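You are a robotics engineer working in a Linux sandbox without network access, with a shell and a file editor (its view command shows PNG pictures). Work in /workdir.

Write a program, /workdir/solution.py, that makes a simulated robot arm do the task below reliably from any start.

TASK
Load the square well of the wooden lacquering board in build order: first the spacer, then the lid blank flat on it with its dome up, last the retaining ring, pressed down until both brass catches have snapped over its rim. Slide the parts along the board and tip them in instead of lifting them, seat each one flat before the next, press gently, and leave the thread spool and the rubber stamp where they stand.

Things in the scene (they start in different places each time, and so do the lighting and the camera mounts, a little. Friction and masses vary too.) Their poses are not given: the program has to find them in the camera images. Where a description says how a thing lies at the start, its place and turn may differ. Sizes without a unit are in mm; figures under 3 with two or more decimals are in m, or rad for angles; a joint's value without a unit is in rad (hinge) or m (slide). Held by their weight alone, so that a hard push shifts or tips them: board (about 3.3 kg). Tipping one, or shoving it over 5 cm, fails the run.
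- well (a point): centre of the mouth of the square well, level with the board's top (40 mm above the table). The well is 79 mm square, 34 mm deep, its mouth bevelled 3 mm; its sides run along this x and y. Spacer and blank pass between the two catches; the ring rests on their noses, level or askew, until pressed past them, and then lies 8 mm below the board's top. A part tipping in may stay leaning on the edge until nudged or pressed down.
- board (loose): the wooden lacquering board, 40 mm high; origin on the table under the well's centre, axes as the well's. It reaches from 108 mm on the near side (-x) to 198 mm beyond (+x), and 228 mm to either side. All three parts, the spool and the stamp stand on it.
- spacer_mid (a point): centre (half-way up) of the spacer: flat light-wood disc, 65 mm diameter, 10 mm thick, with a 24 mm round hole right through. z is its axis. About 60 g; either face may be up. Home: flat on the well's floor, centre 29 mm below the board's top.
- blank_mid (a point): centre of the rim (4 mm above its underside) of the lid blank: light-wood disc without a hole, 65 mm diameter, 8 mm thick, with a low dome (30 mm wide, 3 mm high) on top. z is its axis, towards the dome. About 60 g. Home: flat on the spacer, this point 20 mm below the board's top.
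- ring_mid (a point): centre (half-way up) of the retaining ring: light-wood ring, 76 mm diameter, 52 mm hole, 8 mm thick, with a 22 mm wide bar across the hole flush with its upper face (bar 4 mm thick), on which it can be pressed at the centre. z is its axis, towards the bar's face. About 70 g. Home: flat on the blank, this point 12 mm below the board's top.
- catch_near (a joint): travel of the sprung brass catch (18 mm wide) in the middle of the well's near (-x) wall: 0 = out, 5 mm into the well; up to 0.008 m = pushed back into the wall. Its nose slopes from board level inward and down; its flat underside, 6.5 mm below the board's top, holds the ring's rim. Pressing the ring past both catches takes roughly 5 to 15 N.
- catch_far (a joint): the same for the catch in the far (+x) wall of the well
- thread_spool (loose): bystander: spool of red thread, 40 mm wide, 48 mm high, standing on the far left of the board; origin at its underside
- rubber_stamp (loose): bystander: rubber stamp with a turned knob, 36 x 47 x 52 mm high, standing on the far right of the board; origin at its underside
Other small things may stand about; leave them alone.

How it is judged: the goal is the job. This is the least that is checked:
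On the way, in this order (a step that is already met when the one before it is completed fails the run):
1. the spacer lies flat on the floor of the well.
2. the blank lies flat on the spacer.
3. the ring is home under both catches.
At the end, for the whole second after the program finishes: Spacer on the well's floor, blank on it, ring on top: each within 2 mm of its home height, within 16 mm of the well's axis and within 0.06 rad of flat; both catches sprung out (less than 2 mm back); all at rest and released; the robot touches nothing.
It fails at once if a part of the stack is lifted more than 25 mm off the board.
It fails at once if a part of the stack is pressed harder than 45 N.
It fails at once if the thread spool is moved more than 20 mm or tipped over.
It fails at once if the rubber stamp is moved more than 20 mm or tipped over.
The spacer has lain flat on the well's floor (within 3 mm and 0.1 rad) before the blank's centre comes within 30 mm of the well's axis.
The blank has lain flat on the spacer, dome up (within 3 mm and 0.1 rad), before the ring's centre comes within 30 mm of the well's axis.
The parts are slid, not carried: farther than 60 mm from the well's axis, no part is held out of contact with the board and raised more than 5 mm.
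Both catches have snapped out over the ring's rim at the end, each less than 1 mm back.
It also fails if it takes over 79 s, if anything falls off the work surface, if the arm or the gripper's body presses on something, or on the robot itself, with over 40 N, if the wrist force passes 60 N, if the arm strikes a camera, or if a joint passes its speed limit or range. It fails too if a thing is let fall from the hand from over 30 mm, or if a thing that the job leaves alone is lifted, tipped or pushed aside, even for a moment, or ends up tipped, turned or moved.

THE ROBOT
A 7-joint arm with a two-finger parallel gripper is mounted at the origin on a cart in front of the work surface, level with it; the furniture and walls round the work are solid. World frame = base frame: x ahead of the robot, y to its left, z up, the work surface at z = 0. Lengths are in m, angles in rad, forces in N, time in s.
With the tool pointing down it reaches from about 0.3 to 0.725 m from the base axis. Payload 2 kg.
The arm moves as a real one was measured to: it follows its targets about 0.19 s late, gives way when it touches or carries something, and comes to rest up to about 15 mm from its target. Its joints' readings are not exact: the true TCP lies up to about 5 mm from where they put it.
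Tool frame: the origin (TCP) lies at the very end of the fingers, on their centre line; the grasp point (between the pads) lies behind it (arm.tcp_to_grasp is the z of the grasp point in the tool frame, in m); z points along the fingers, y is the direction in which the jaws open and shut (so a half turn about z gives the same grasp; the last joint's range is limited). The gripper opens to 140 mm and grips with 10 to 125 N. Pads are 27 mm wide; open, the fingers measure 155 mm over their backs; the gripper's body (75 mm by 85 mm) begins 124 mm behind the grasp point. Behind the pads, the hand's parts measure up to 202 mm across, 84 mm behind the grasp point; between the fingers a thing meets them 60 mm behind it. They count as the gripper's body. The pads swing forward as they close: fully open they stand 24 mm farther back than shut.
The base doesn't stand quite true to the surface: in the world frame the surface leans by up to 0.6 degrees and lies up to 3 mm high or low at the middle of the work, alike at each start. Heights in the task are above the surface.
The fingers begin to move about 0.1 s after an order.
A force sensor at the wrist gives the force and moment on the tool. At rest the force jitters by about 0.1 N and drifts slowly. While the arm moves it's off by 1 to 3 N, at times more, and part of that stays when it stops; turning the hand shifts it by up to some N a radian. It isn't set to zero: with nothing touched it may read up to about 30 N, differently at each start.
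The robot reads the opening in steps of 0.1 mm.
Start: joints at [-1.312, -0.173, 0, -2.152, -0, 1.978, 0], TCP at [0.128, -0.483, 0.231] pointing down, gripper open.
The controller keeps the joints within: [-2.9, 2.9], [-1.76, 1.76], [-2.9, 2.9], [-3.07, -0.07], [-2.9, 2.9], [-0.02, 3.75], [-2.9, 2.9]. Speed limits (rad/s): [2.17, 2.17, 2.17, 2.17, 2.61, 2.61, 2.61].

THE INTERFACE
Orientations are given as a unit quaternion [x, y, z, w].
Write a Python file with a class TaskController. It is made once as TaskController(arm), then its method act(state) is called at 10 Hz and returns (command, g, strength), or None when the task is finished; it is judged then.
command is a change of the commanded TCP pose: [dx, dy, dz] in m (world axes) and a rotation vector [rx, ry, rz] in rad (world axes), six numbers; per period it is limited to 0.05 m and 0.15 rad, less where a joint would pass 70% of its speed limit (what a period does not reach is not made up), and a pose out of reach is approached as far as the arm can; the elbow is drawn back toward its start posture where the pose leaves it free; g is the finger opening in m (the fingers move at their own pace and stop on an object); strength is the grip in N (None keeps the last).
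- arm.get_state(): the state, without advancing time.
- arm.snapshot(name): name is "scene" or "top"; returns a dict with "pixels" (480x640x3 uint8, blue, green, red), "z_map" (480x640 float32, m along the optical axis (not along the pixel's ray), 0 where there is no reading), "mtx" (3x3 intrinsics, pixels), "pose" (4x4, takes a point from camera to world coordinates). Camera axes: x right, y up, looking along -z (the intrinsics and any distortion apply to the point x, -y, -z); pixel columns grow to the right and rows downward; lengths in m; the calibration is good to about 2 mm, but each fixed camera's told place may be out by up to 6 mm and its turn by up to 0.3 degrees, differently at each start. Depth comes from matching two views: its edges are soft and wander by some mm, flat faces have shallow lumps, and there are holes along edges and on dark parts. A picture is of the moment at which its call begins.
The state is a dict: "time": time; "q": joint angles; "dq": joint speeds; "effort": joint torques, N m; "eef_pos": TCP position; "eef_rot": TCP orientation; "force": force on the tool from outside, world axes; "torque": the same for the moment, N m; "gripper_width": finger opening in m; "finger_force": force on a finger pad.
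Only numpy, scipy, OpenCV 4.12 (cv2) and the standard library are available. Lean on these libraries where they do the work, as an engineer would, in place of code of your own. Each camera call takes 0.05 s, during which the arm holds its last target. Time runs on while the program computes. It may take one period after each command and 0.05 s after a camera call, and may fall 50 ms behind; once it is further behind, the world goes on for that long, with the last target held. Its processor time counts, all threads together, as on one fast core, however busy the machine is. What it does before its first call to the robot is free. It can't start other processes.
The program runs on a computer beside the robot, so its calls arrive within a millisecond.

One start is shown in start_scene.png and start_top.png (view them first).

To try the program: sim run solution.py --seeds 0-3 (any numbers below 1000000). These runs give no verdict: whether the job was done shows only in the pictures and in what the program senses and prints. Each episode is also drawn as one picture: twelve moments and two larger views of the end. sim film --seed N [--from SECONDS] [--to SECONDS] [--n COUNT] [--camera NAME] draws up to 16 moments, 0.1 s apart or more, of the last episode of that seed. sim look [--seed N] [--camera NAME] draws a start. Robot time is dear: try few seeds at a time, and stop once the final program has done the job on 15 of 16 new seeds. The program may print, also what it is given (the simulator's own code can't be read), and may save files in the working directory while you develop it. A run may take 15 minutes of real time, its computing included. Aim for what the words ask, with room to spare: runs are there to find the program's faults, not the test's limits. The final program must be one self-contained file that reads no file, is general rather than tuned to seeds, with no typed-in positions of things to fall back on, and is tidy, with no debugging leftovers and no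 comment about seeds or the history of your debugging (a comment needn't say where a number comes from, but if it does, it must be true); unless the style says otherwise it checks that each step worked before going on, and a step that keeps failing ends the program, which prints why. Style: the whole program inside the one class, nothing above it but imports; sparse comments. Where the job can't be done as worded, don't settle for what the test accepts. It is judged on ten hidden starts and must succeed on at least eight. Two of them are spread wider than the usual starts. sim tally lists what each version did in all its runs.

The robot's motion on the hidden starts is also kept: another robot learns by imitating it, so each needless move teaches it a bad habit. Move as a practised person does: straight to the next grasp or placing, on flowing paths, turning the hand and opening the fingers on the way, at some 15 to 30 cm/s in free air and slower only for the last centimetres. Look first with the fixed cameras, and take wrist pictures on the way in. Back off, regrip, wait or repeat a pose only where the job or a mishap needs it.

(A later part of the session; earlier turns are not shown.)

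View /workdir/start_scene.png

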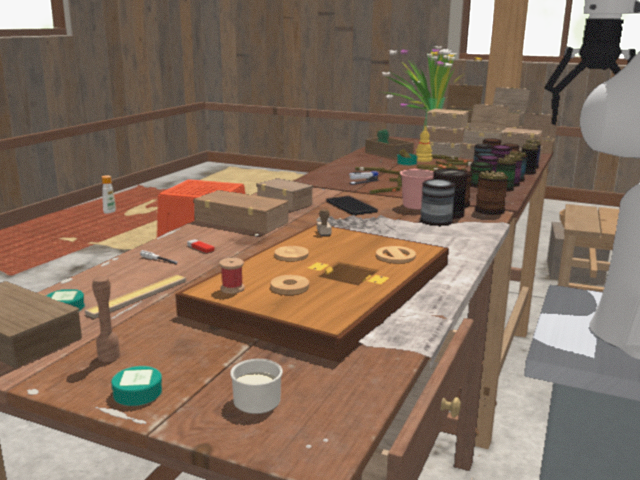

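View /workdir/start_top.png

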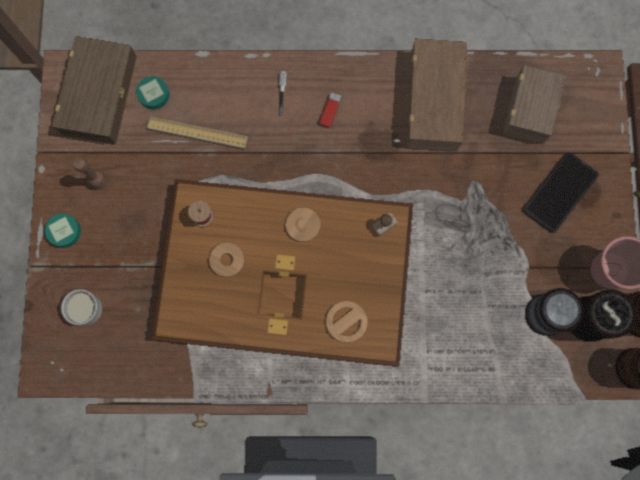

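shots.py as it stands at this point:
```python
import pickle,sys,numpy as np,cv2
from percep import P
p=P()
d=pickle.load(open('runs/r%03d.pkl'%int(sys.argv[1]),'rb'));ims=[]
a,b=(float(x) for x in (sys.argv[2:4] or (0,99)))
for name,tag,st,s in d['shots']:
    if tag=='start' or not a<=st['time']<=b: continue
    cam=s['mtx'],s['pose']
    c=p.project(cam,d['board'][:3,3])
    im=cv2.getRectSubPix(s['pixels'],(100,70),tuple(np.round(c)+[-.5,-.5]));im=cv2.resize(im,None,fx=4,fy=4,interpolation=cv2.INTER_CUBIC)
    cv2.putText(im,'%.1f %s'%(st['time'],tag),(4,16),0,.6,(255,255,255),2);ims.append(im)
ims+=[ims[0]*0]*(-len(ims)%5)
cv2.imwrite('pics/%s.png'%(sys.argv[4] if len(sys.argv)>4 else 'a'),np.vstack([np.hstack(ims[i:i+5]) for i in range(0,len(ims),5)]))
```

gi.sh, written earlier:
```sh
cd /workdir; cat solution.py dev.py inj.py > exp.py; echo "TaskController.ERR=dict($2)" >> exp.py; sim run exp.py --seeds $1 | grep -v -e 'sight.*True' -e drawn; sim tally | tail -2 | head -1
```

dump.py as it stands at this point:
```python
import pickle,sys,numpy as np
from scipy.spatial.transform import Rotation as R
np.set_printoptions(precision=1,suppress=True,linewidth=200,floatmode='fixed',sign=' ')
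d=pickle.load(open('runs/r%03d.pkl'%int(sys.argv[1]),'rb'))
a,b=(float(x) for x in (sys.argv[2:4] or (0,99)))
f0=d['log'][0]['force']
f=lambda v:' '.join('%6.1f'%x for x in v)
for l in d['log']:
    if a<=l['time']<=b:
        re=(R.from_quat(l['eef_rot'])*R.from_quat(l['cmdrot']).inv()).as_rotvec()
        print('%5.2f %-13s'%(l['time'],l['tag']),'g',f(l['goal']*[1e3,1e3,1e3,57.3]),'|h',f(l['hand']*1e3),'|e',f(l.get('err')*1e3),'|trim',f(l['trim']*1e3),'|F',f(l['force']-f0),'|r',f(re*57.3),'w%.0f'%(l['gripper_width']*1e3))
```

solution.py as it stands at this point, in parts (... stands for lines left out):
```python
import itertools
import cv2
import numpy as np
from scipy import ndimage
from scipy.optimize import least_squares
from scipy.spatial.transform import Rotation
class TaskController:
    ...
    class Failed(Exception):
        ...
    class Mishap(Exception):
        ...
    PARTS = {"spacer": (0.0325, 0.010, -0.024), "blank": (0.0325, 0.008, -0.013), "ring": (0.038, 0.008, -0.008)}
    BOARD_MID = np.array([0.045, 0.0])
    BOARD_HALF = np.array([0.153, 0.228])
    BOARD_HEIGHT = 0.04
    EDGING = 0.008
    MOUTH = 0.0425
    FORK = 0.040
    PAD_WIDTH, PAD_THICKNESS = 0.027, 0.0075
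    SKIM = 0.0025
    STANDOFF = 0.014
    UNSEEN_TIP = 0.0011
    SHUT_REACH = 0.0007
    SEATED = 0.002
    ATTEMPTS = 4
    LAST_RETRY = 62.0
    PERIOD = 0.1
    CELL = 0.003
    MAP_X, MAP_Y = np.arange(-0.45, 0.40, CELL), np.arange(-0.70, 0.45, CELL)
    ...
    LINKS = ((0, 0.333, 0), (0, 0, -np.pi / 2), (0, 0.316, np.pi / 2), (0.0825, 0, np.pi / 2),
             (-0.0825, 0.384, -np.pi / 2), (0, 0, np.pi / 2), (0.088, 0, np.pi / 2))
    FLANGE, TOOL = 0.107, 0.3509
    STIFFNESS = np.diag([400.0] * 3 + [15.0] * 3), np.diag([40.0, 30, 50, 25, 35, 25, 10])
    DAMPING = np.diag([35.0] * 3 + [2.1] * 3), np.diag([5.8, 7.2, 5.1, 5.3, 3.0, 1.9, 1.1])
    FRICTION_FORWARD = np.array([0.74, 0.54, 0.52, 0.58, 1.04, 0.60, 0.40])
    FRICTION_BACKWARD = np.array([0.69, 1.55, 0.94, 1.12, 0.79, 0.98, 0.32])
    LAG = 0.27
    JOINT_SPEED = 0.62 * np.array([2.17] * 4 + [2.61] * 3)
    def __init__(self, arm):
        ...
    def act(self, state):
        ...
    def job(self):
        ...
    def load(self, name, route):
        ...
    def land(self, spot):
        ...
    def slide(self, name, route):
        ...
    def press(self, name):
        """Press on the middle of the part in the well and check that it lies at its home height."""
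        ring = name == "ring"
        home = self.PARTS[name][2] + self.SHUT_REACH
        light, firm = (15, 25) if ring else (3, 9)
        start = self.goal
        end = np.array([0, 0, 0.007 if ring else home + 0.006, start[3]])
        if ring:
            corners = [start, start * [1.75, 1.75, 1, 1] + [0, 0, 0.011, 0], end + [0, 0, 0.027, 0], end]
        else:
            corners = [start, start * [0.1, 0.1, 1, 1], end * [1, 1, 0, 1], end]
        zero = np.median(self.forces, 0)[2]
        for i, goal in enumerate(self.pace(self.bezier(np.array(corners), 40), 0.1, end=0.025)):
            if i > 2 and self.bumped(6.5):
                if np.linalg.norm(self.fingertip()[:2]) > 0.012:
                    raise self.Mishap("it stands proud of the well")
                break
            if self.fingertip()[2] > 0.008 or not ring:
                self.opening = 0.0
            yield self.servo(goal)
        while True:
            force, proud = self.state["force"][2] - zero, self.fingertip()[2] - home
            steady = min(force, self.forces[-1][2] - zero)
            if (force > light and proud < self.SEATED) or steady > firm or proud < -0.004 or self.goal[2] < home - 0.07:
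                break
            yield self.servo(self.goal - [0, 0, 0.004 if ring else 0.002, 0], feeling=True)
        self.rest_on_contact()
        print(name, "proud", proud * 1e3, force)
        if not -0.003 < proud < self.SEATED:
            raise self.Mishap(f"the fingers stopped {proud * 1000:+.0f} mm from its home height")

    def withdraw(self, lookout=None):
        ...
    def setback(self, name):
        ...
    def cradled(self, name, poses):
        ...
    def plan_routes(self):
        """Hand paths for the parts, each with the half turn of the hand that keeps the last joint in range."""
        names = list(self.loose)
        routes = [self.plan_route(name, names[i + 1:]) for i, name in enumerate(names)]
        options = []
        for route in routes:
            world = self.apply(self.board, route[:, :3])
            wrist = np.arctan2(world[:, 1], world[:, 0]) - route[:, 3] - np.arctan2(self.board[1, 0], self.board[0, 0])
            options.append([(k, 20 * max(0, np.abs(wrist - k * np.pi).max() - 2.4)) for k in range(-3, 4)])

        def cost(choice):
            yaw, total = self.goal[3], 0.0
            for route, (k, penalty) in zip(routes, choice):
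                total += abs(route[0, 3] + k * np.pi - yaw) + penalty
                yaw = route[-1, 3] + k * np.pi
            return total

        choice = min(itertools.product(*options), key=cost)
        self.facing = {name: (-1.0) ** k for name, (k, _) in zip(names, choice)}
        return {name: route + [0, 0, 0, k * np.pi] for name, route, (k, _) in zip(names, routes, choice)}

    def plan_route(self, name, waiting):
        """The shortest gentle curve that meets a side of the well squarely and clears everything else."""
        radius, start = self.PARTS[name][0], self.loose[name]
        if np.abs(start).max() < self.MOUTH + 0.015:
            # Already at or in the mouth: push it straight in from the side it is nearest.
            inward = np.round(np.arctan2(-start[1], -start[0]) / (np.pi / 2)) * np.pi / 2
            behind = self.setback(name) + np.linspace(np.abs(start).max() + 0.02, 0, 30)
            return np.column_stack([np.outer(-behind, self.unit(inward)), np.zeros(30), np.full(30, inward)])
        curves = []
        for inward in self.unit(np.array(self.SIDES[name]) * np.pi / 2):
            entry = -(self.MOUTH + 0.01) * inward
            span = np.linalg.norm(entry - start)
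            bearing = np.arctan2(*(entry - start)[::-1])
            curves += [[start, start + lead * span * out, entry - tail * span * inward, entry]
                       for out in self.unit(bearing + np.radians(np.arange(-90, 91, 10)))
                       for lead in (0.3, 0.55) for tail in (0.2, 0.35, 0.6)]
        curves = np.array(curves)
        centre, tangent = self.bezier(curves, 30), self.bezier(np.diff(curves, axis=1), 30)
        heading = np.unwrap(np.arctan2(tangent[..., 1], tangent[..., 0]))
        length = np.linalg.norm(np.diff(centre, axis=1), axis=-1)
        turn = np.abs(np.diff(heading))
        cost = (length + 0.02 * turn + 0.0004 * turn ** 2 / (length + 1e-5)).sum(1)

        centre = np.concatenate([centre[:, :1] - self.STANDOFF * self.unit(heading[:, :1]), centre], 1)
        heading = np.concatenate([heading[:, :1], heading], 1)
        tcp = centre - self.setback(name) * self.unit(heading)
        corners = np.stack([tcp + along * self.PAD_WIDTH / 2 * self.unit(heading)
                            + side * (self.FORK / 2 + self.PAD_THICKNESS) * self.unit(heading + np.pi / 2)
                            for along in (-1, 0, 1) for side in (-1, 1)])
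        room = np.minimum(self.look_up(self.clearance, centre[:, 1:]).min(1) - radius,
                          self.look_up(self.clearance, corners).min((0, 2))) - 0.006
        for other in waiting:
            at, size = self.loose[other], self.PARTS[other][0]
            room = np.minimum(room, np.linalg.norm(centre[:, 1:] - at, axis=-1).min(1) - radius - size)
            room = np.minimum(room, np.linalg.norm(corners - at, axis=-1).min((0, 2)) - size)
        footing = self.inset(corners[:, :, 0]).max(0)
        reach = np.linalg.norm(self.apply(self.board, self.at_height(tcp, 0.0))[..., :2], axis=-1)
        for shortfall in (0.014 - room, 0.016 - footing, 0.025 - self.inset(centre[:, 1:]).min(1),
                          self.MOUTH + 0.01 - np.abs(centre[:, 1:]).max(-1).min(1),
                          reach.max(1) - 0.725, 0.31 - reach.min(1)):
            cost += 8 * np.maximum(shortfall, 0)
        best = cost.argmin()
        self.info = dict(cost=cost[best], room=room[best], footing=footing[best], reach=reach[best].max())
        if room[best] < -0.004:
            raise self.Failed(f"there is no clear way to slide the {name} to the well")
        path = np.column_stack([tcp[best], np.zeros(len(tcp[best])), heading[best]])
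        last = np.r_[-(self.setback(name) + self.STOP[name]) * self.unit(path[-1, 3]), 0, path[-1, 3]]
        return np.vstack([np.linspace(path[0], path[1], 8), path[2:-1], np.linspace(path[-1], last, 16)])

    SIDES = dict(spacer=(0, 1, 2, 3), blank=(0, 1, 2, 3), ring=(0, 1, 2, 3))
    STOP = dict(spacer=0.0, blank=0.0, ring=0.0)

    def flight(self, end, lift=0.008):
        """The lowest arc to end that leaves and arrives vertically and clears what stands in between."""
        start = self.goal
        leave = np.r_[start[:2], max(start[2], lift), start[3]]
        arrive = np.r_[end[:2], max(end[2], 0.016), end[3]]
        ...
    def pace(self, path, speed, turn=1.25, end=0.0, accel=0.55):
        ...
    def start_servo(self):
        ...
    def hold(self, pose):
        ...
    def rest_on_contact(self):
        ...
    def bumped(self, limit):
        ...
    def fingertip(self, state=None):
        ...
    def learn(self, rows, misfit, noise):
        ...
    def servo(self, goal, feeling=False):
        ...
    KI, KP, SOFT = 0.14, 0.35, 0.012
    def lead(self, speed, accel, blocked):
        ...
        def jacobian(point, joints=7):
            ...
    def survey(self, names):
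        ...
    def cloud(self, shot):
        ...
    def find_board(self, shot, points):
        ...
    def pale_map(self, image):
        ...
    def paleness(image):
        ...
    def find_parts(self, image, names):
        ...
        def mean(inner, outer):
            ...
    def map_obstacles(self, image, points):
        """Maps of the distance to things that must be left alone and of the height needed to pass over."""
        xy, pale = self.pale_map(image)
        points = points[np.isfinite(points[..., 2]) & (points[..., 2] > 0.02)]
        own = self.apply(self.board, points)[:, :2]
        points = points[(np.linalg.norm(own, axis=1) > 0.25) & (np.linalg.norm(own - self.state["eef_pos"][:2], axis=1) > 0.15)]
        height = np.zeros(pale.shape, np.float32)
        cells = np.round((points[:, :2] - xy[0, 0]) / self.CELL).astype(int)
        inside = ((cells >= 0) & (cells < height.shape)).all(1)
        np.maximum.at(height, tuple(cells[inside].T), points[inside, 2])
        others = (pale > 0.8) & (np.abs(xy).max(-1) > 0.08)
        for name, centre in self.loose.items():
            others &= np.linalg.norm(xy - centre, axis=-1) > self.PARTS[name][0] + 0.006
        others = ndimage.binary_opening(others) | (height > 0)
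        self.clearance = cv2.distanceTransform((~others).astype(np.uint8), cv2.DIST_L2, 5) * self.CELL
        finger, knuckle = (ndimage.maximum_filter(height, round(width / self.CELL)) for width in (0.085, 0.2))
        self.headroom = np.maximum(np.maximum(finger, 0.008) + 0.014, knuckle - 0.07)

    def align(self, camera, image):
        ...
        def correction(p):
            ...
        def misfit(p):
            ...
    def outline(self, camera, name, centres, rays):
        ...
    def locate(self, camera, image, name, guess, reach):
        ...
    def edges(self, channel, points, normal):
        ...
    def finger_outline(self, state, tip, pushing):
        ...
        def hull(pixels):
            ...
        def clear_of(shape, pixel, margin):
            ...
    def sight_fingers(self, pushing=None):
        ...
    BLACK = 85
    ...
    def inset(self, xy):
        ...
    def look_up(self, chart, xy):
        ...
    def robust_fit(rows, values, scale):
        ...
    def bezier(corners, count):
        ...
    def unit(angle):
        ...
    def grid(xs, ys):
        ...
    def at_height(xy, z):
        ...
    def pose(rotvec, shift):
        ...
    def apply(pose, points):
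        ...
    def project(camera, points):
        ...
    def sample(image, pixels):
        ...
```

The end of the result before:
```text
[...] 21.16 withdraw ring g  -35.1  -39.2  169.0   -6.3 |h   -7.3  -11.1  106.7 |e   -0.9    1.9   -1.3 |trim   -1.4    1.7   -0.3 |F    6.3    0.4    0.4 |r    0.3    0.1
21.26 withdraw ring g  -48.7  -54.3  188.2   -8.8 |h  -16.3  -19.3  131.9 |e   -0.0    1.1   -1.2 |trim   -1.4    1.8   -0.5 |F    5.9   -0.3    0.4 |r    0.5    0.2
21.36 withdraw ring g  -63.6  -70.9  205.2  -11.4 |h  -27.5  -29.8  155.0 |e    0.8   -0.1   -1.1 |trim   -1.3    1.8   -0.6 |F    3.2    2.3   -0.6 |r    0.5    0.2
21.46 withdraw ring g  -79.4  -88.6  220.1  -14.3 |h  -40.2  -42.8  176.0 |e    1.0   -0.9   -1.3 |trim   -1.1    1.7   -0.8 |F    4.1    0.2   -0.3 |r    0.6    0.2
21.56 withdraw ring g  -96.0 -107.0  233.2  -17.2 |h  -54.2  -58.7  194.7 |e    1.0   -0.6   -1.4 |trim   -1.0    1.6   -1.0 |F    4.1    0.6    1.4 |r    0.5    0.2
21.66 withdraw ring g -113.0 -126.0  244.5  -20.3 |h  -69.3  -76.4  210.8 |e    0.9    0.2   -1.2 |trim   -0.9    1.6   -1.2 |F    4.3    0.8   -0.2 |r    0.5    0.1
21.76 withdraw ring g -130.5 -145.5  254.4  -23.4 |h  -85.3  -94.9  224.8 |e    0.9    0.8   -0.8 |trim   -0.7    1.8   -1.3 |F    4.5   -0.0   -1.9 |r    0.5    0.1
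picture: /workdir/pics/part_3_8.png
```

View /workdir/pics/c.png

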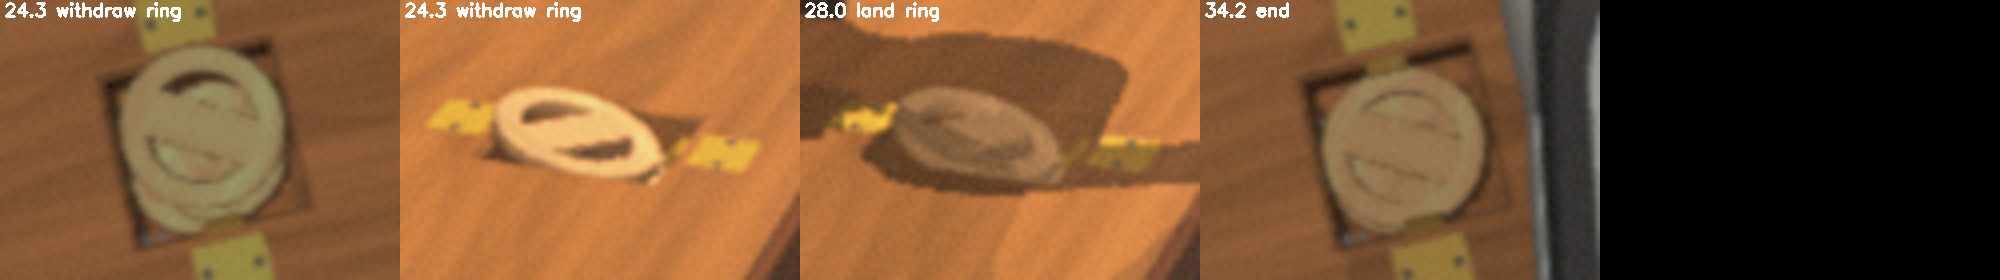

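```bash
cd /workdir; cat > t10.py <<'E'
import pickle,numpy as np,cv2,time,sys,glob
from solution import TaskController as T
np.set_printoptions(precision=2,suppress=True,linewidth=200)
ims=[]
for f in sorted(glob.glob('data/s*.pkl')):
    d=pickle.load(open(f,'rb'))
    class A:
        def snapshot(s,n): return d[n]
        def get_state(s): return d['state']
    c=T(A());c.state=d['state'];c.survey(list(c.PARTS));c.start_servo();R=c.plan_routes();o=[]
    im=cv2.applyColorMap(np.clip(c.headroom*800,0,255).astype('uint8'),cv2.COLORMAP_TURBO)
    for n,r in R.items():
        p=c.flight(r[0]+[0,0,.006,0]);g=c.pace(p,.28,end=.025);o.append('%s top %3.0f len %3.0f turn %4.0f t %.1f'%(n,p[:,2].max()*1e3,np.linalg.norm(np.diff(p[:,:3],axis=0),axis=1).sum()*1e3,(p[-1,3]-p[0,3])*57.3,len(g)/10))
        cv2.polylines(im,[np.round((p[:,:2]-[c.MAP_X[0],c.MAP_Y[0]])/c.CELL)[:,::-1].astype(np.int32)],False,(255,255,255))
        c.hold(np.r_[0,0,c.PARTS[n][2],r[-1,3]])
    print(f[5:8],*o,sep=' | ');ims.append(im[::-1,::-1])
cv2.imwrite('pics/c.png',np.vstack([np.hstack(ims[i:i+4]) for i in (8,12,20)]))
E
python3 t10.py
```

View /workdir/pics/c.png

```text
s00 | spacer top 291 len 794 turn   55 t 3.3 | blank top  48 len 276 turn   45 t 1.7 | ring top 104 len 304 turn   33 t 1.8
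s01 | spacer top 291 len 676 turn   -9 t 2.9 | blank top  48 len 279 turn  117 t 2.4 | ring top  48 len 249 turn   52 t 1.6
s02 | spacer top 189 len 456 turn  -16 t 2.2 | blank top  48 len 236 turn  153 t 2.8 | ring top  48 len 210 turn  -16 t 1.4
s03 | spacer top 289 len 963 turn  -24 t 3.9 | blank top  48 len 217 turn    9 t 1.5 | ring top  48 len 204 turn -110 t 2.2
s04 | spacer top 290 len 913 turn   28 t 3.7 | blank top  48 len 222 turn   17 t 1.5 | ring top  48 len 253 turn   31 t 1.6
s05 | spacer top 290 len 934 turn  116 t 3.8 | blank top  48 len 230 turn -104 t 2.2 | ring top  48 len 237 turn    7 t 1.5
s06 | spacer top 188 len 801 turn   84 t 3.4 | blank top  48 len 277 turn  -56 t 1.7 | ring top  48 len 261 turn   15 t 1.6
s07 | spacer top 290 len 992 turn   17 t 4.0 | blank top  48 len 240 turn   12 t 1.5 | ring top  48 len 281 turn   39 t 1.7
s08 | spacer top 190 len 683 turn   42 t 3.0 | blank top  48 len 262 turn    1 t 1.6 | ring top  48 len 290 turn  -14 t 1.7
s09 | spacer top 291 len 718 turn   -8 t 3.0 | blank top  48 len 242 turn   88 t 2.0 | ring top  48 len 277 turn  -77 t 1.8
s10 | spacer top 189 len 509 turn  -47 t 2.4 | blank top  48 len 282 turn   -9 t 1.7 | ring top  48 len 264 turn  124 t 2.4
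s11 | spacer top 290 len 968 turn   34 t 3.9 | blank top  48 len 285 turn  -39 t 1.7 | ring top  48 len 210 turn   90 t 1.9
s12 | spacer top 188 len 813 turn  117 t 3.5 | blank top  48 len 260 turn  -79 t 1.9 | ring top  82 len 276 turn   65 t 1.8
s13 | spacer top 290 len 966 turn  136 t 4.0 | blank top  48 len 297 turn  -55 t 1.8 | ring top  48 len 262 turn   87 t 1.9
s14 | spacer top 290 len 773 turn  122 t 3.3 | blank top  48 len 302 turn  -24 t 1.8 | ring top  48 len 253 turn -123 t 2.4
s15 | spacer top 188 len 782 turn   83 t 3.4 | blank top  48 len 291 turn  -77 t 1.9 | ring top  48 len 262 turn    3 t 1.6
s16 | spacer top 188 len 807 turn   10 t 3.4 | blank top  48 len 228 turn  102 t 2.2 | ring top  48 len 267 turn  -87 t 1.9
s17 | spacer top 191 len 712 turn  120 t 3.1 | blank top  48 len 234 turn  -50 t 1.6 | ring top  48 len 233 turn   36 t 1.5
s18 | spacer top 291 len 877 turn  108 t 3.6 | blank top  48 len 259 turn   21 t 1.6 | ring top  48 len 261 turn  -76 t 1.8
s19 | spacer top 290 len 956 turn   58 t 3.9 | blank top  48 len 278 turn   70 t 1.8 | ring top  48 len 220 turn  -48 t 1.5
s20 | spacer top 289 len 686 turn   98 t 3.0 | blank top  48 len 296 turn   15 t 1.8 | ring top  48 len 233 turn -145 t 2.7
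s21 | spacer top 193 len 623 turn   -8 t 2.8 | blank top  48 len 290 turn  157 t 2.9 | ring top  82 len 280 turn  -20 t 1.7
s22 | spacer top 189 len 715 turn   68 t 3.1 | blank top  48 len 250 turn   48 t 1.6 | ring top  48 len 273 turn   12 t 1.6
s23 | spacer top 290 len 1043 turn  162 t 4.2 | blank top  48 len 268 turn    6 t 1.6 | ring top  48 len 299 turn   76 t 1.9
s24 | spacer top 190 len 854 turn   82 t 3.6 | blank top  48 len 231 turn   -3 t 1.5 | ring top  48 len 224 turn   98 t 2.0
s25 | spacer top 290 len 590 turn   92 t 2.6 | blank top  48 len 282 turn  -44 t 1.7 | ring top  48 len 227 turn  -53 t 1.5
s26 | spacer top 291 len 942 turn  123 t 3.9 | blank top  48 len 265 turn   77 t 1.9 | ring top  48 len 285 turn   15 t 1.7
s27 | spacer top 290 len 877 turn  151 t 3.7 | blank top  48 len 221 turn    2 t 1.5 | ring top  48 len 245 turn  -59 t 1.6
s28 | spacer top 206 len 647 turn   38 t 2.8 | blank top  48 len 213 turn  173 t 3.1 | ring top  48 len 257 turn  -84 t 1.9
s29 | spacer top 290 len 1028 turn  -15 t 4.1 | blank top  48 len 263 turn  -10 t 1.6 | ring top  48 len 243 turn   62 t 1.6
s30 | spacer top 290 len 835 turn   57 t 3.5 | blank top  48 len 259 turn   71 t 1.8 | ring top  48 len 268 turn   11 t 1.6
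s31 | spacer top 291 len 864 turn  116 t 3.6 | blank top  48 len 234 turn  -55 t 1.6 | ring top  48 len 288 turn   69 t 1.8
s32 | spacer top 192 len 591 turn   55 t 2.7 | blank top  48 len 285 turn  145 t 2.7 | ring top  48 len 242 turn  -56 t 1.6
s33 | spacer top 291 len 804 turn   -2 t 3.3 | blank top  48 len 258 turn  -83 t 2.0 | ring top  48 len 258 turn    6 t 1.6
s34 | spacer top 291 len 850 turn   26 t 3.5 | blank top  48 len 289 turn   52 t 1.8 | ring top  48 len 228 turn  -56 t 1.6
s35 | spacer top 190 len 514 turn    3 t 2.4 | blank top  48 len 287 turn  131 t 2.6 | ring top  48 len 209 turn  -23 t 1.4
s36 | spacer top 192 len 710 turn  134 t 3.1 | blank top  48 len 227 turn  -80 t 1.9 | ring top  48 len 284 turn   50 t 1.7
s37 | spacer top 189 len 742 turn   64 t 3.2 | blank top  48 len 224 turn   39 t 1.5 | ring top  48 len 219 turn -117 t 2.3
s38 | spacer top 189 len 676 turn   62 t 3.0 | blank top  48 len 234 turn  -45 t 1.6 | ring top  48 len 221 turn   96 t 2.0
s39 | spacer top 290 len 850 turn   22 t 3.5 | blank top  48 len 254 turn  -56 t 1.7 | ring top  48 len 288 turn  -21 t 1.7
```

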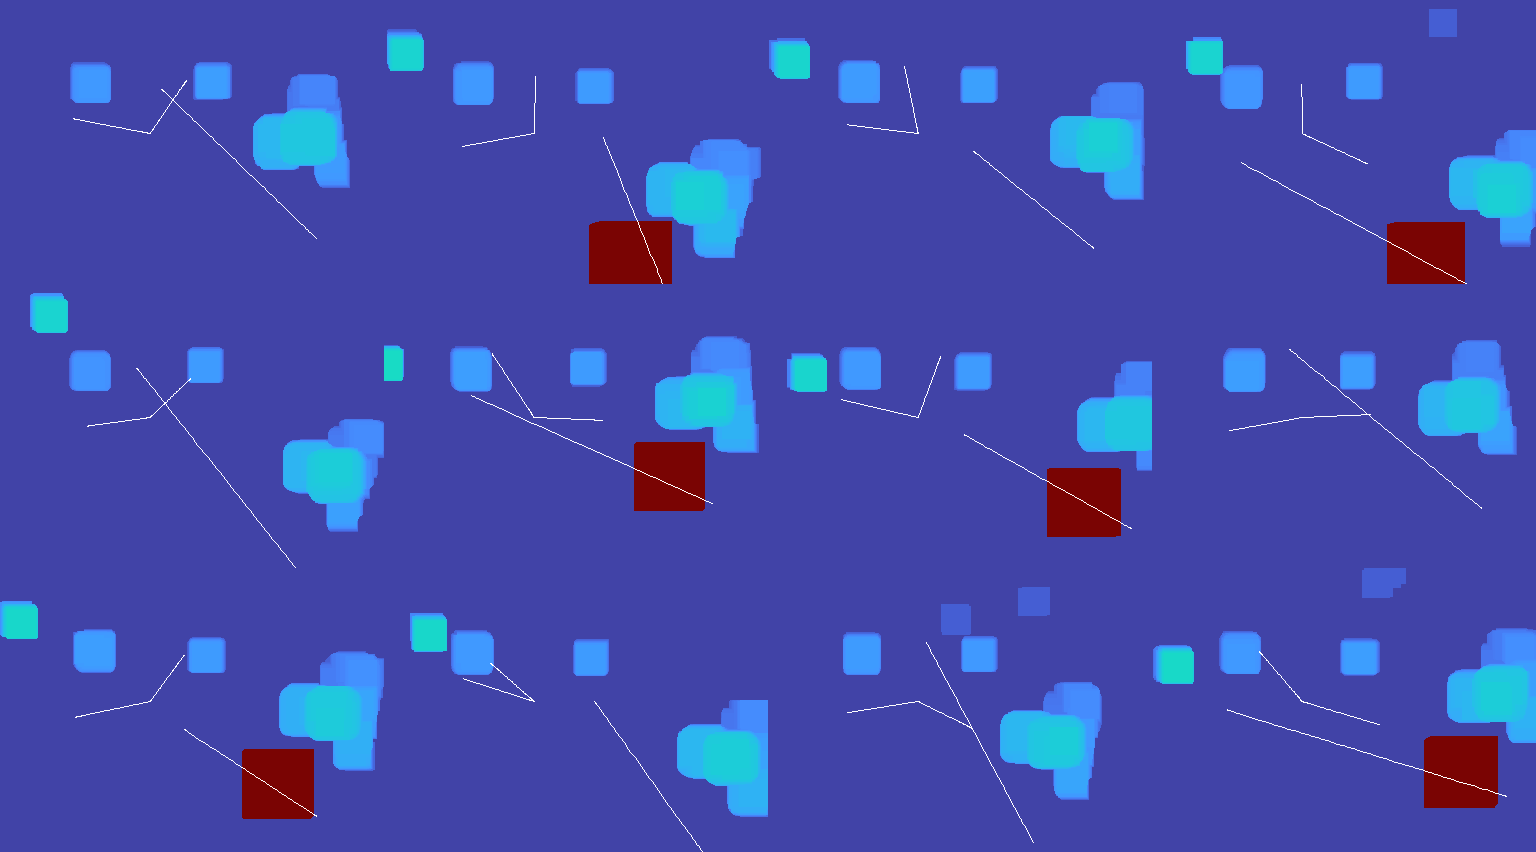

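```bash
cd /workdir; python3 - <<'E'
import pickle,numpy as np
from scipy.spatial.transform import Rotation as R
for r in (3,5,6,7,10,11):
    L=[l for l in pickle.load(open('runs/r%03d.pkl'%r,'rb'))['log'] if l['tag'][:5] in('slide','press')]
    e=[]
    for l in L:
        x=R.from_quat(l['eef_rot']).apply([1,0,0]);w=np.arctan2(l['eef_pos'][1],l['eef_pos'][0])-np.arctan2(x[1],x[0]);e.append((l['q'][6]-w+np.pi)%(2*np.pi)-np.pi)
    print(r,np.abs(e).max().round(3),max(abs(l['q'][6]) for l in L).round(2),max(l['q'][3] for l in L).round(2))
s=open('solution.py').read()
def rep(a,b):
    global s
    assert s.count(a)==1,a
    s=s.replace(a,b)
rep('''        own = self.apply(self.board, points)[:, :2]
        points = points[(np.linalg.norm(own, axis=1) > 0.25) & (np.linalg.norm(own - self.state["eef_pos"][:2], axis=1) > 0.15)]
''','''        world, hand = self.apply(self.board, points), np.asarray(self.state["eef_pos"])
        own_arm = (np.linalg.norm(world[:, :2] - hand[:2], axis=1) < 0.35) & (world[:, 2] > hand[2] - 0.03)
        points = points[~own_arm & (np.linalg.norm(world[:, :2], axis=1) > 0.25)]
''')
rep('''        finger, knuckle = (ndimage.maximum_filter(height, round(width / self.CELL)) for width in (0.085, 0.2))
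''','''        finger = cv2.dilate(height, cv2.getStructuringElement(cv2.MORPH_ELLIPSE, (31, 31)))
        knuckle = cv2.dilate(height, np.ones((67, 67), np.uint8))
''')
rep("max() - 2.4)","max() - 2.68)")
rep("STOP = dict(spacer=0.0, blank=0.0, ring=0.0)","STOP = dict(spacer=0.0, blank=0.0, ring=-0.0035)")
rep("np.linspace(np.abs(start).max() + 0.02, 0, 30)","np.linspace(np.abs(start).max() + 0.02, self.STOP[name], 30)")
rep("start * [1.75, 1.75, 1, 1] + [0, 0, 0.011, 0]","start * [1.95, 1.95, 1, 1] + [0, 0, 0.009, 0]")
rep("end + [0, 0, 0.027, 0]","end + [0, 0, 0.028, 0]")
open('solution.py','w').write(s)
E
python3 t10.py | awk '{print $1,$5,$9,$16,$20,$27,$31}' | paste - - - -;  bash gi.sh 8 "ring=(3.5,-3)"; bash gi.sh 20 "ring=(3.5,3)"; bash gi.sh 3 "ring=(-3,-3)"
```

```text
3 0.084 1.79 -1.96
5 0.085 2.28 -1.65
6 0.068 1.93 -1.7
7 0.115 2.38 -1.45
10 0.117 1.43 -1.42
11 0.103 1.92 -1.7
s00 192 55 len t 220 1.4	s01 191 -9 len t 249 1.6	s02 189 -16 len t 210 1.4	s03 185 -24 len t 204 2.2
s04 188 28 len t 253 1.6	s05 189 -64 len t 237 1.5	s06 188 84 len t 261 1.6	s07 188 17 len t 281 1.7
s08 190 42 len t 290 1.7	s09 193 -8 len t 277 1.8	s10 189 -47 len t 264 2.4	s11 189 34 len t 210 1.9
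s12 188 117 len t 230 1.7	s13 190 -44 len t 262 1.9	s14 189 -58 len t 253 1.6	s15 188 83 len t 262 1.6
s16 188 10 len t 267 1.9	s17 191 120 len t 233 1.5	s18 191 -72 len t 261 2.1	s19 190 58 len t 220 1.5
s20 185 -82 len t 233 1.5	s21 193 -8 len t 234 1.5	s22 189 68 len t 273 1.6	s23 188 162 len t 299 1.9
s24 190 82 len t 224 2.0	s25 188 92 len t 227 1.5	s26 192 123 len t 285 1.7	s27 190 151 len t 245 1.6
s28 206 38 len t 257 1.9	s29 188 -15 len t 243 1.6	s30 190 57 len t 268 1.6	s31 191 116 len t 288 1.8
s32 192 55 len t 242 2.4	s33 190 -2 len t 258 1.6	s34 190 26 len t 228 1.6	s35 190 3 len t 209 1.4
s36 192 134 len t 284 1.7	s37 189 64 len t 219 2.3	s38 189 62 len t 221 2.0	s39 188 22 len t 288 1.7
seed 8: ran (23.56 s, 0.16 s of it while the program computed)
  peaks (forces smoothed over 0.04 s; joint_speed as a share of its limit): {'wrist_N': 17.58, 'joint_speed': 0.5}
  printed:
    spacer [-53. 143.] heading [-50. -90.] {'cost': 0.124, 'room': 0.031, 'footing': 0.038, 'reach': 0.534}
    blank [ -58. -156.] heading [51. 90.] {'cost': 0.137, 'room': 0.032, 'footing': 0.024, 'reach': 0.528}
    ring [87.  0.] heading [-180. -180.] {'cost': 0.035, 'room': 0.123, 'footing': 0.065, 'reach': 0.67}
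    touch 0.0013855016885446717 2.0800682752945057
    spacer proud 0.6780029362866667 3.4622141858026474
    touch 0.36173845068103566 0.6485985896699444
    blank proud -0.2633718584263318 3.668062095312865
    touch 0.0649253479673218 0.6258538477459408
    ring proud -0.8125213228799338 15.81764781169064
    Spacer, blank and ring are seated.
    saved 12
1 run
version 11, exp.py: 1 runs, on seeds 8; peak wrist force 18 N, highest fall 5 mm, largest shift of a thing to be left alone 0 mm
seed 20: ran (23.42 s, 0.22 s of it while the program computed)
  peaks (forces smoothed over 0.04 s; joint_speed as a share of its limit): {'wrist_N': 16.66, 'joint_speed': 0.51}
  printed:
    spacer [-36. -85.] heading [22. 90.] {'cost': 0.092, 'room': 0.035, 'footing': 0.045, 'reach': 0.472}
    blank [-33. 172.] heading [-75. -90.] {'cost': 0.133, 'room': 0.079, 'footing': 0.025, 'reach': 0.479}
    ring [105. -53.] heading [125. 180.] {'cost': 0.109, 'room': 0.017, 'footing': 0.089, 'reach': 0.611}
    touch 0.5846203450162721 1.6224084876781297
    spacer proud 0.6029992487060869 4.495332088679549
    touch 1.006416077341975 0.733133976157696
    blank proud -0.20748838905389722 4.1528433504384035
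    touch 0.7838142741262426 1.0182599614460623
    ring proud -1.2012703520265657 15.447626516563682
    Spacer, blank and ring are seated.
    saved 13
1 run
version 12, exp.py: 1 runs, on seeds 20; peak wrist force 17 N, highest fall 6 mm, largest shift of a thing to be left alone 0 mm
seed 3: ran (36.88 s, 0.23 s of it while the program computed)
  peaks (forces smoothed over 0.04 s; joint_speed as a share of its limit): {'wrist_N': 29.06, 'joint_speed': 0.58}
  printed:
    spacer [-48. 176.] heading [-102.    0.] {'cost': 0.255, 'room': 0.053, 'footing': 0.018, 'reach': 0.488}
    blank [57. 84.] heading [-171.  -90.] {'cost': 0.119, 'room': 0.029, 'footing': 0.106, 'reach': 0.586}
    ring [ 38. -84.] heading [160.  90.] {'cost': 0.094, 'room': 0.016, 'footing': 0.107, 'reach': 0.574}
    touch 2.246990793731557 2.055427413330818
    spacer proud -1.1852795153592353 3.6401165551213
    touch -0.3203649654307631 0.6389621719507161
    blank proud -1.0663811327170543 3.574103915079609
    touch -1.06851685341588 0.6298134205224178
    ring proud 6.8677302867175545 28.175748383430783
    The ring, attempt 1: the fingers stopped +7 mm from its home height.
    ring [3. 2.] heading [-180. -180.] {}
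    touch -0.0648100588574268 0.6281591555819716
    ring proud -0.4186630413499475 16.45728594738986
    Spacer, blank and ring are seated.
    saved 14
1 run
version 13, exp.py: 1 runs, on seeds 3; peak wrist force 29 N, highest fall 4 mm, largest shift of a thing to be left alone 0 mm
```

```bash
cd /workdir; python3 shots.py 14 20 99 c; python3 dump.py 14 17 22.5 | cut -c1-150
```

View /workdir/pics/c.png

```text
17.03 land ring     g   85.2  -95.0   36.1   -9.9 |h   69.8  -75.8   45.5 |e   -0.5   -0.7   -0.5 |trim   -0.7    0.8   -0.4 |F   -1.5    0.3    1.5 |
17.18 land ring     g   90.9 -101.4   28.6  -16.6 |h   78.5  -85.7   41.6 |e   -0.1   -0.9   -0.5 |trim   -0.7    0.7   -0.5 |F   -0.4    1.0   -0.8 |
17.28 land ring     g   93.6 -104.4   19.9  -19.8 |h   82.8  -90.5   38.1 |e    1.5   -3.0   -1.2 |trim   -0.5    0.2   -0.6 |F   -0.7   -0.2   -2.0 |
17.38 land ring     g   93.9 -104.7   10.7  -20.1 |h   87.3  -95.7   33.3 |e    1.1   -2.6   -1.2 |trim   -0.4   -0.1   -0.8 |F   -0.7   -1.0   -0.3 |
17.48 land ring     g   93.9 -104.7    5.5  -20.1 |h   91.6 -100.5   26.2 |e    0.2   -1.7   -0.3 |trim   -0.4   -0.4   -0.8 |F    0.2   -0.2   -1.0 |
17.58 land ring     g   93.9 -104.7    3.5  -20.1 |h   93.9 -103.3   17.4 |e   -0.1   -1.2   -0.0 |trim   -0.4   -0.5   -0.8 |F   -1.4    0.3   -0.8 |
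17.68 land ring     g   93.9 -104.7    1.5  -20.1 |h   94.6 -104.7    9.4 |e   -0.7    0.0   -0.0 |trim   -0.5   -0.5   -0.8 |F    0.1   -0.0    0.0 |
17.78 land ring     g   93.9 -104.7   -0.5  -20.1 |h   94.6 -105.3    4.5 |e   -0.7    0.5    0.0 |trim   -0.6   -0.5   -0.8 |F   -0.7    0.7   -0.6 |
17.88 land ring     g   93.9 -104.7   -2.5  -20.1 |h   94.5 -104.9    1.9 |e   -0.6    0.2    0.0 |trim   -0.7   -0.4   -0.8 |F   -1.2    0.3   -0.6 |
17.98 land ring     g   93.9 -104.7   -4.5  -20.1 |h   94.6 -104.4    0.2 |e   -0.7   -0.3    0.0 |trim   -0.8   -0.5   -0.8 |F   -0.8    0.1   -0.3 |
18.08 slide ring    g   91.2 -103.8    2.5  -20.1 |h   94.4 -103.4   -0.1 |e   -0.9   -0.5    0.0 |trim   -0.9   -0.5   -0.8 |F   -3.7    0.4    3.9 |
18.18 slide ring    g   84.9 -101.8    2.5  -20.1 |h   94.4 -103.4   -0.1 |e   -0.9   -0.5   -0.0 |trim   -1.0   -0.6   -0.8 |F   -2.3    0.3    3.6 |
18.28 slide ring    g   77.9 -100.0    2.5  -20.8 |h   93.6 -103.4    0.4 |e   -0.8   -0.4    0.3 |trim   -1.1   -0.7   -0.8 |F    0.2    0.2   -0.1 |
18.38 slide ring    g   67.7  -99.5    2.5  -24.7 |h   88.8 -102.7    1.0 |e    0.4   -0.1    1.5 |trim   -1.1   -0.7   -0.6 |F   -0.8    0.1    0.4 |
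18.48 slide ring    g   59.2  -99.8    2.5  -29.7 |h   82.3 -101.7    1.2 |e    0.4    0.6    1.3 |trim   -1.0   -0.6   -0.4 |F   -0.5    1.0   -0.1 |
18.58 slide ring    g   52.6 -100.5    2.5  -34.7 |h   74.4 -100.8    1.8 |e    0.5    1.0    0.7 |trim   -0.9   -0.4   -0.3 |F   -0.3    0.5   -0.6 |
18.68 slide ring    g   47.0 -101.4    2.5  -39.7 |h   65.7  -99.7    2.6 |e   -0.5    0.2   -0.1 |trim   -1.0   -0.4   -0.3 |F   -1.3    0.7   -1.0 |
18.78 slide ring    g   42.0 -102.3    2.5  -44.8 |h   58.0  -98.9    3.2 |e   -0.8   -1.1   -0.7 |trim   -1.1   -0.6   -0.4 |F   -1.3    0.5   -0.4 |
18.88 slide ring    g   37.3 -103.2    2.5  -49.9 |h   51.2  -99.5    3.3 |e   -0.3   -1.3   -0.8 |trim   -1.2   -0.7   -0.5 |F   -0.7    1.2   -0.8 |
18.98 slide ring    g   32.7 -103.9    2.5  -55.0 |h   45.2 -101.6    3.0 |e    0.3   -0.1   -0.5 |trim   -1.1   -0.7   -0.6 |F   -0.9    0.7    0.9 |
19.08 slide ring    g   28.3 -104.5    2.5  -60.1 |h   39.9 -103.5    2.7 |e    0.7    0.9   -0.2 |trim   -1.0   -0.6   -0.6 |F   -0.4   -0.2   -0.5 |
19.18 slide ring    g   23.9 -104.8    2.5  -65.2 |h   35.2 -104.3    2.5 |e    0.7    0.9   -0.0 |trim   -0.9   -0.5   -0.6 |F   -1.0   -1.2   -0.2 |
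19.28 slide ring    g   19.5 -104.8    2.5  -70.3 |h   30.9 -104.5    2.4 |e    0.5    0.4    0.1 |trim   -0.9   -0.4   -0.6 |F   -0.5   -0.5    0.2 |
19.38 slide ring    g   15.1 -104.4    2.5  -75.5 |h   26.7 -104.6    2.4 |e    0.3    0.0    0.1 |trim   -0.8   -0.4   -0.6 |F    0.3   -1.2   -0.2 |
19.48 slide ring    g   10.8 -103.6    2.5  -80.6 |h   22.3 -104.6    2.4 |e    0.3   -0.2    0.1 |trim   -0.8   -0.5   -0.6 |F    0.7   -0.7   -0.7 |
19.58 slide ring    g    6.6 -102.6    2.5  -85.5 |h   17.9 -104.4    2.4 |e    0.3   -0.3    0.1 |trim   -0.7   -0.5   -0.6 |F    0.3    0.3    0.3 |
19.68 slide ring    g    3.1 -101.3    2.5  -89.9 |h   13.4 -103.8    2.3 |e    0.4   -0.4    0.2 |trim   -0.7   -0.6   -0.6 |F    0.5    0.6    0.5 |
19.78 slide ring    g    3.0  -95.4    2.5  -90.0 |h    9.1 -102.9    2.3 |e    0.4   -0.4    0.2 |trim   -0.6   -0.6   -0.5 |F    0.8   -2.1    0.5 |
19.88 slide ring    g    3.0  -89.3    2.5  -90.0 |h    5.0 -101.9    2.3 |e    0.5   -0.3    0.2 |trim   -0.6   -0.7   -0.5 |F   -0.5   -0.3   -0.2 |
19.98 slide ring    g    3.0  -83.3    2.5  -90.0 |h    2.6  -98.5    2.3 |e    0.5   -1.1    0.2 |trim   -0.5   -0.8   -0.5 |F   -0.8   -1.0    0.5 |
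20.08 slide ring    g    3.0  -77.3    2.5  -90.0 |h    1.7  -92.2    2.3 |e    1.3   -1.3    0.2 |trim   -0.3   -1.0   -0.5 |F    0.0   -0.0   -0.5 |
20.18 slide ring    g    3.0  -71.4    2.5  -90.0 |h    1.5  -86.3    2.3 |e    1.5   -1.2    0.2 |trim   -0.1   -1.2   -0.4 |F    0.2   -0.8   -0.9 |
20.28 slide ring    g    3.0  -65.4    2.5  -90.0 |h    1.6  -81.4    2.3 |e    1.4   -0.1    0.2 |trim    0.1   -1.2   -0.4 |F   -0.1   -0.5   -0.5 |
20.38 slide ring    g    3.0  -59.5    2.5  -90.0 |h    1.8  -76.6    2.4 |e    1.2    1.0    0.1 |trim    0.3   -1.0   -0.4 |F    0.1   -1.3   -0.6 |
20.48 slide ring    g    3.0  -53.5    2.5  -90.0 |h    2.2  -70.9    2.5 |e    0.8    1.3   -0.0 |trim    0.4   -0.9   -0.4 |F   -0.1   -0.8    0.6 |
20.58 slide ring    g    3.0  -48.3    2.5  -90.0 |h    2.4  -64.5    2.6 |e    0.6    0.9   -0.1 |trim    0.5   -0.7   -0.4 |F    0.2   -0.4    0.3 |
20.68 slide ring    g    3.0  -45.3    2.5  -90.0 |h    2.3  -57.9    2.3 |e    0.7    0.3    0.2 |trim    0.6   -0.7   -0.4 |F   -0.3   -1.3   -0.1 |
20.78 press ring    g    3.2  -48.1    3.2  -90.0 |h    2.2  -51.6    2.0 |e    0.8   -0.3    0.5 |trim    0.7   -0.7   -0.3 |F   -0.2   -0.6   -0.4 |
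20.88 press ring    g    3.6  -54.4    5.5  -90.0 |h    2.5  -46.9    1.9 |e    0.5   -0.5    0.6 |trim    0.8   -0.8   -0.2 |F    0.4    0.9    0.2 |
20.98 press ring    g    3.8  -57.1    9.2  -90.0 |h    2.7  -46.2    2.0 |e    0.4    0.1    0.7 |trim    0.8   -0.8   -0.1 |F    0.1    0.4   -0.4 |
21.08 press ring    g    3.5  -53.4   13.5  -90.0 |h    3.7  -49.3    3.0 |e   -0.4   -0.7    0.9 |trim    0.8   -0.9   -0.0 |F   -0.5    0.2   -0.5 |
21.18 press ring    g    3.0  -44.7   17.1  -90.0 |h    4.6  -53.7    5.9 |e   -1.0   -1.5    0.8 |trim    0.6   -1.1    0.1 |F    1.1   -0.5   -0.3 |
21.28 press ring    g    2.3  -35.3   19.3  -90.0 |h    4.8  -54.1   10.0 |e   -1.1   -1.9    0.5 |trim    0.5   -1.4    0.2 |F    0.2   -0.5   -0.1 |
21.38 press ring    g    1.7  -25.7   20.2  -90.0 |h    4.1  -49.9   14.4 |e   -0.8   -0.9    0.2 |trim    0.4   -1.5    0.2 |F   -0.3   -0.6   -0.0 |
21.48 press ring    g    1.1  -16.1   19.9  -90.0 |h    3.3  -42.4   18.0 |e   -0.5    0.5   -0.2 |trim    0.3   -1.4    0.2 |F    1.3    0.6    0.2 |
21.58 press ring    g    0.5   -6.8   17.2  -90.0 |h    2.3  -33.3   20.0 |e   -0.1    0.9   -0.5 |trim    0.3   -1.3    0.1 |F   -0.0   -0.1    1.1 |
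21.68 press ring    g    0.1   -1.1   11.8  -90.0 |h    1.1  -23.4   20.5 |e    0.4    0.6   -0.4 |trim    0.3   -1.2    0.1 |F    0.0   -0.2    1.3 |
21.78 press ring    g    0.0    0.0    7.0  -90.0 |h   -0.0  -13.3   19.1 |e    0.9    0.0   -0.0 |trim    0.5   -1.2    0.1 |F    0.4    0.5   -0.1 |
21.88 press ring    g    0.0    0.0    3.0  -90.0 |h   -0.3   -5.1   15.6 |e    0.7   -0.0    0.0 |trim    0.6   -1.2    0.1 |F    0.5    0.9   -0.1 |
21.98 press ring    g    0.0    0.0   -1.0  -90.0 |h   -0.4   -0.6   10.6 |e    0.4   -0.1   -0.0 |trim    0.6   -1.3    0.1 |F   -0.1    0.5   -0.5 |
22.08 press ring    g    0.0    0.0   -5.0  -90.0 |h   -0.1    0.1    5.9 |e    0.1   -0.1   -0.0 |trim    0.6   -1.3    0.1 |F    0.4   -0.5   -0.5 |
22.18 press ring    g    0.0    0.0   -9.0  -90.0 |h    0.2    0.3    1.6 |e   -0.2   -0.3    0.0 |trim    0.6   -1.3    0.1 |F   -1.6   -0.4    6.1 |
22.28 press ring    g    0.0    0.0  -13.0  -90.0 |h    0.5    0.3    0.7 |e   -0.5   -0.3   -0.0 |trim    0.5   -1.4    0.1 |F   -2.1    0.1    8.1 |
22.38 press ring    g    0.0    0.0  -17.0  -90.0 |h    1.2    0.3    0.9 |e   -0.0   -0.0   -0.0 |trim    0.5   -1.4    0.1 |F   -2.6    0.2    8.8 |
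22.48 press ring    g    0.0    0.0  -21.0  -90.0 |h    1.0    0.3    0.6 |e   -0.0   -0.0   -0.0 |trim    0.5   -1.4    0.1 |F   -3.5   -0.1   12.0 |
```

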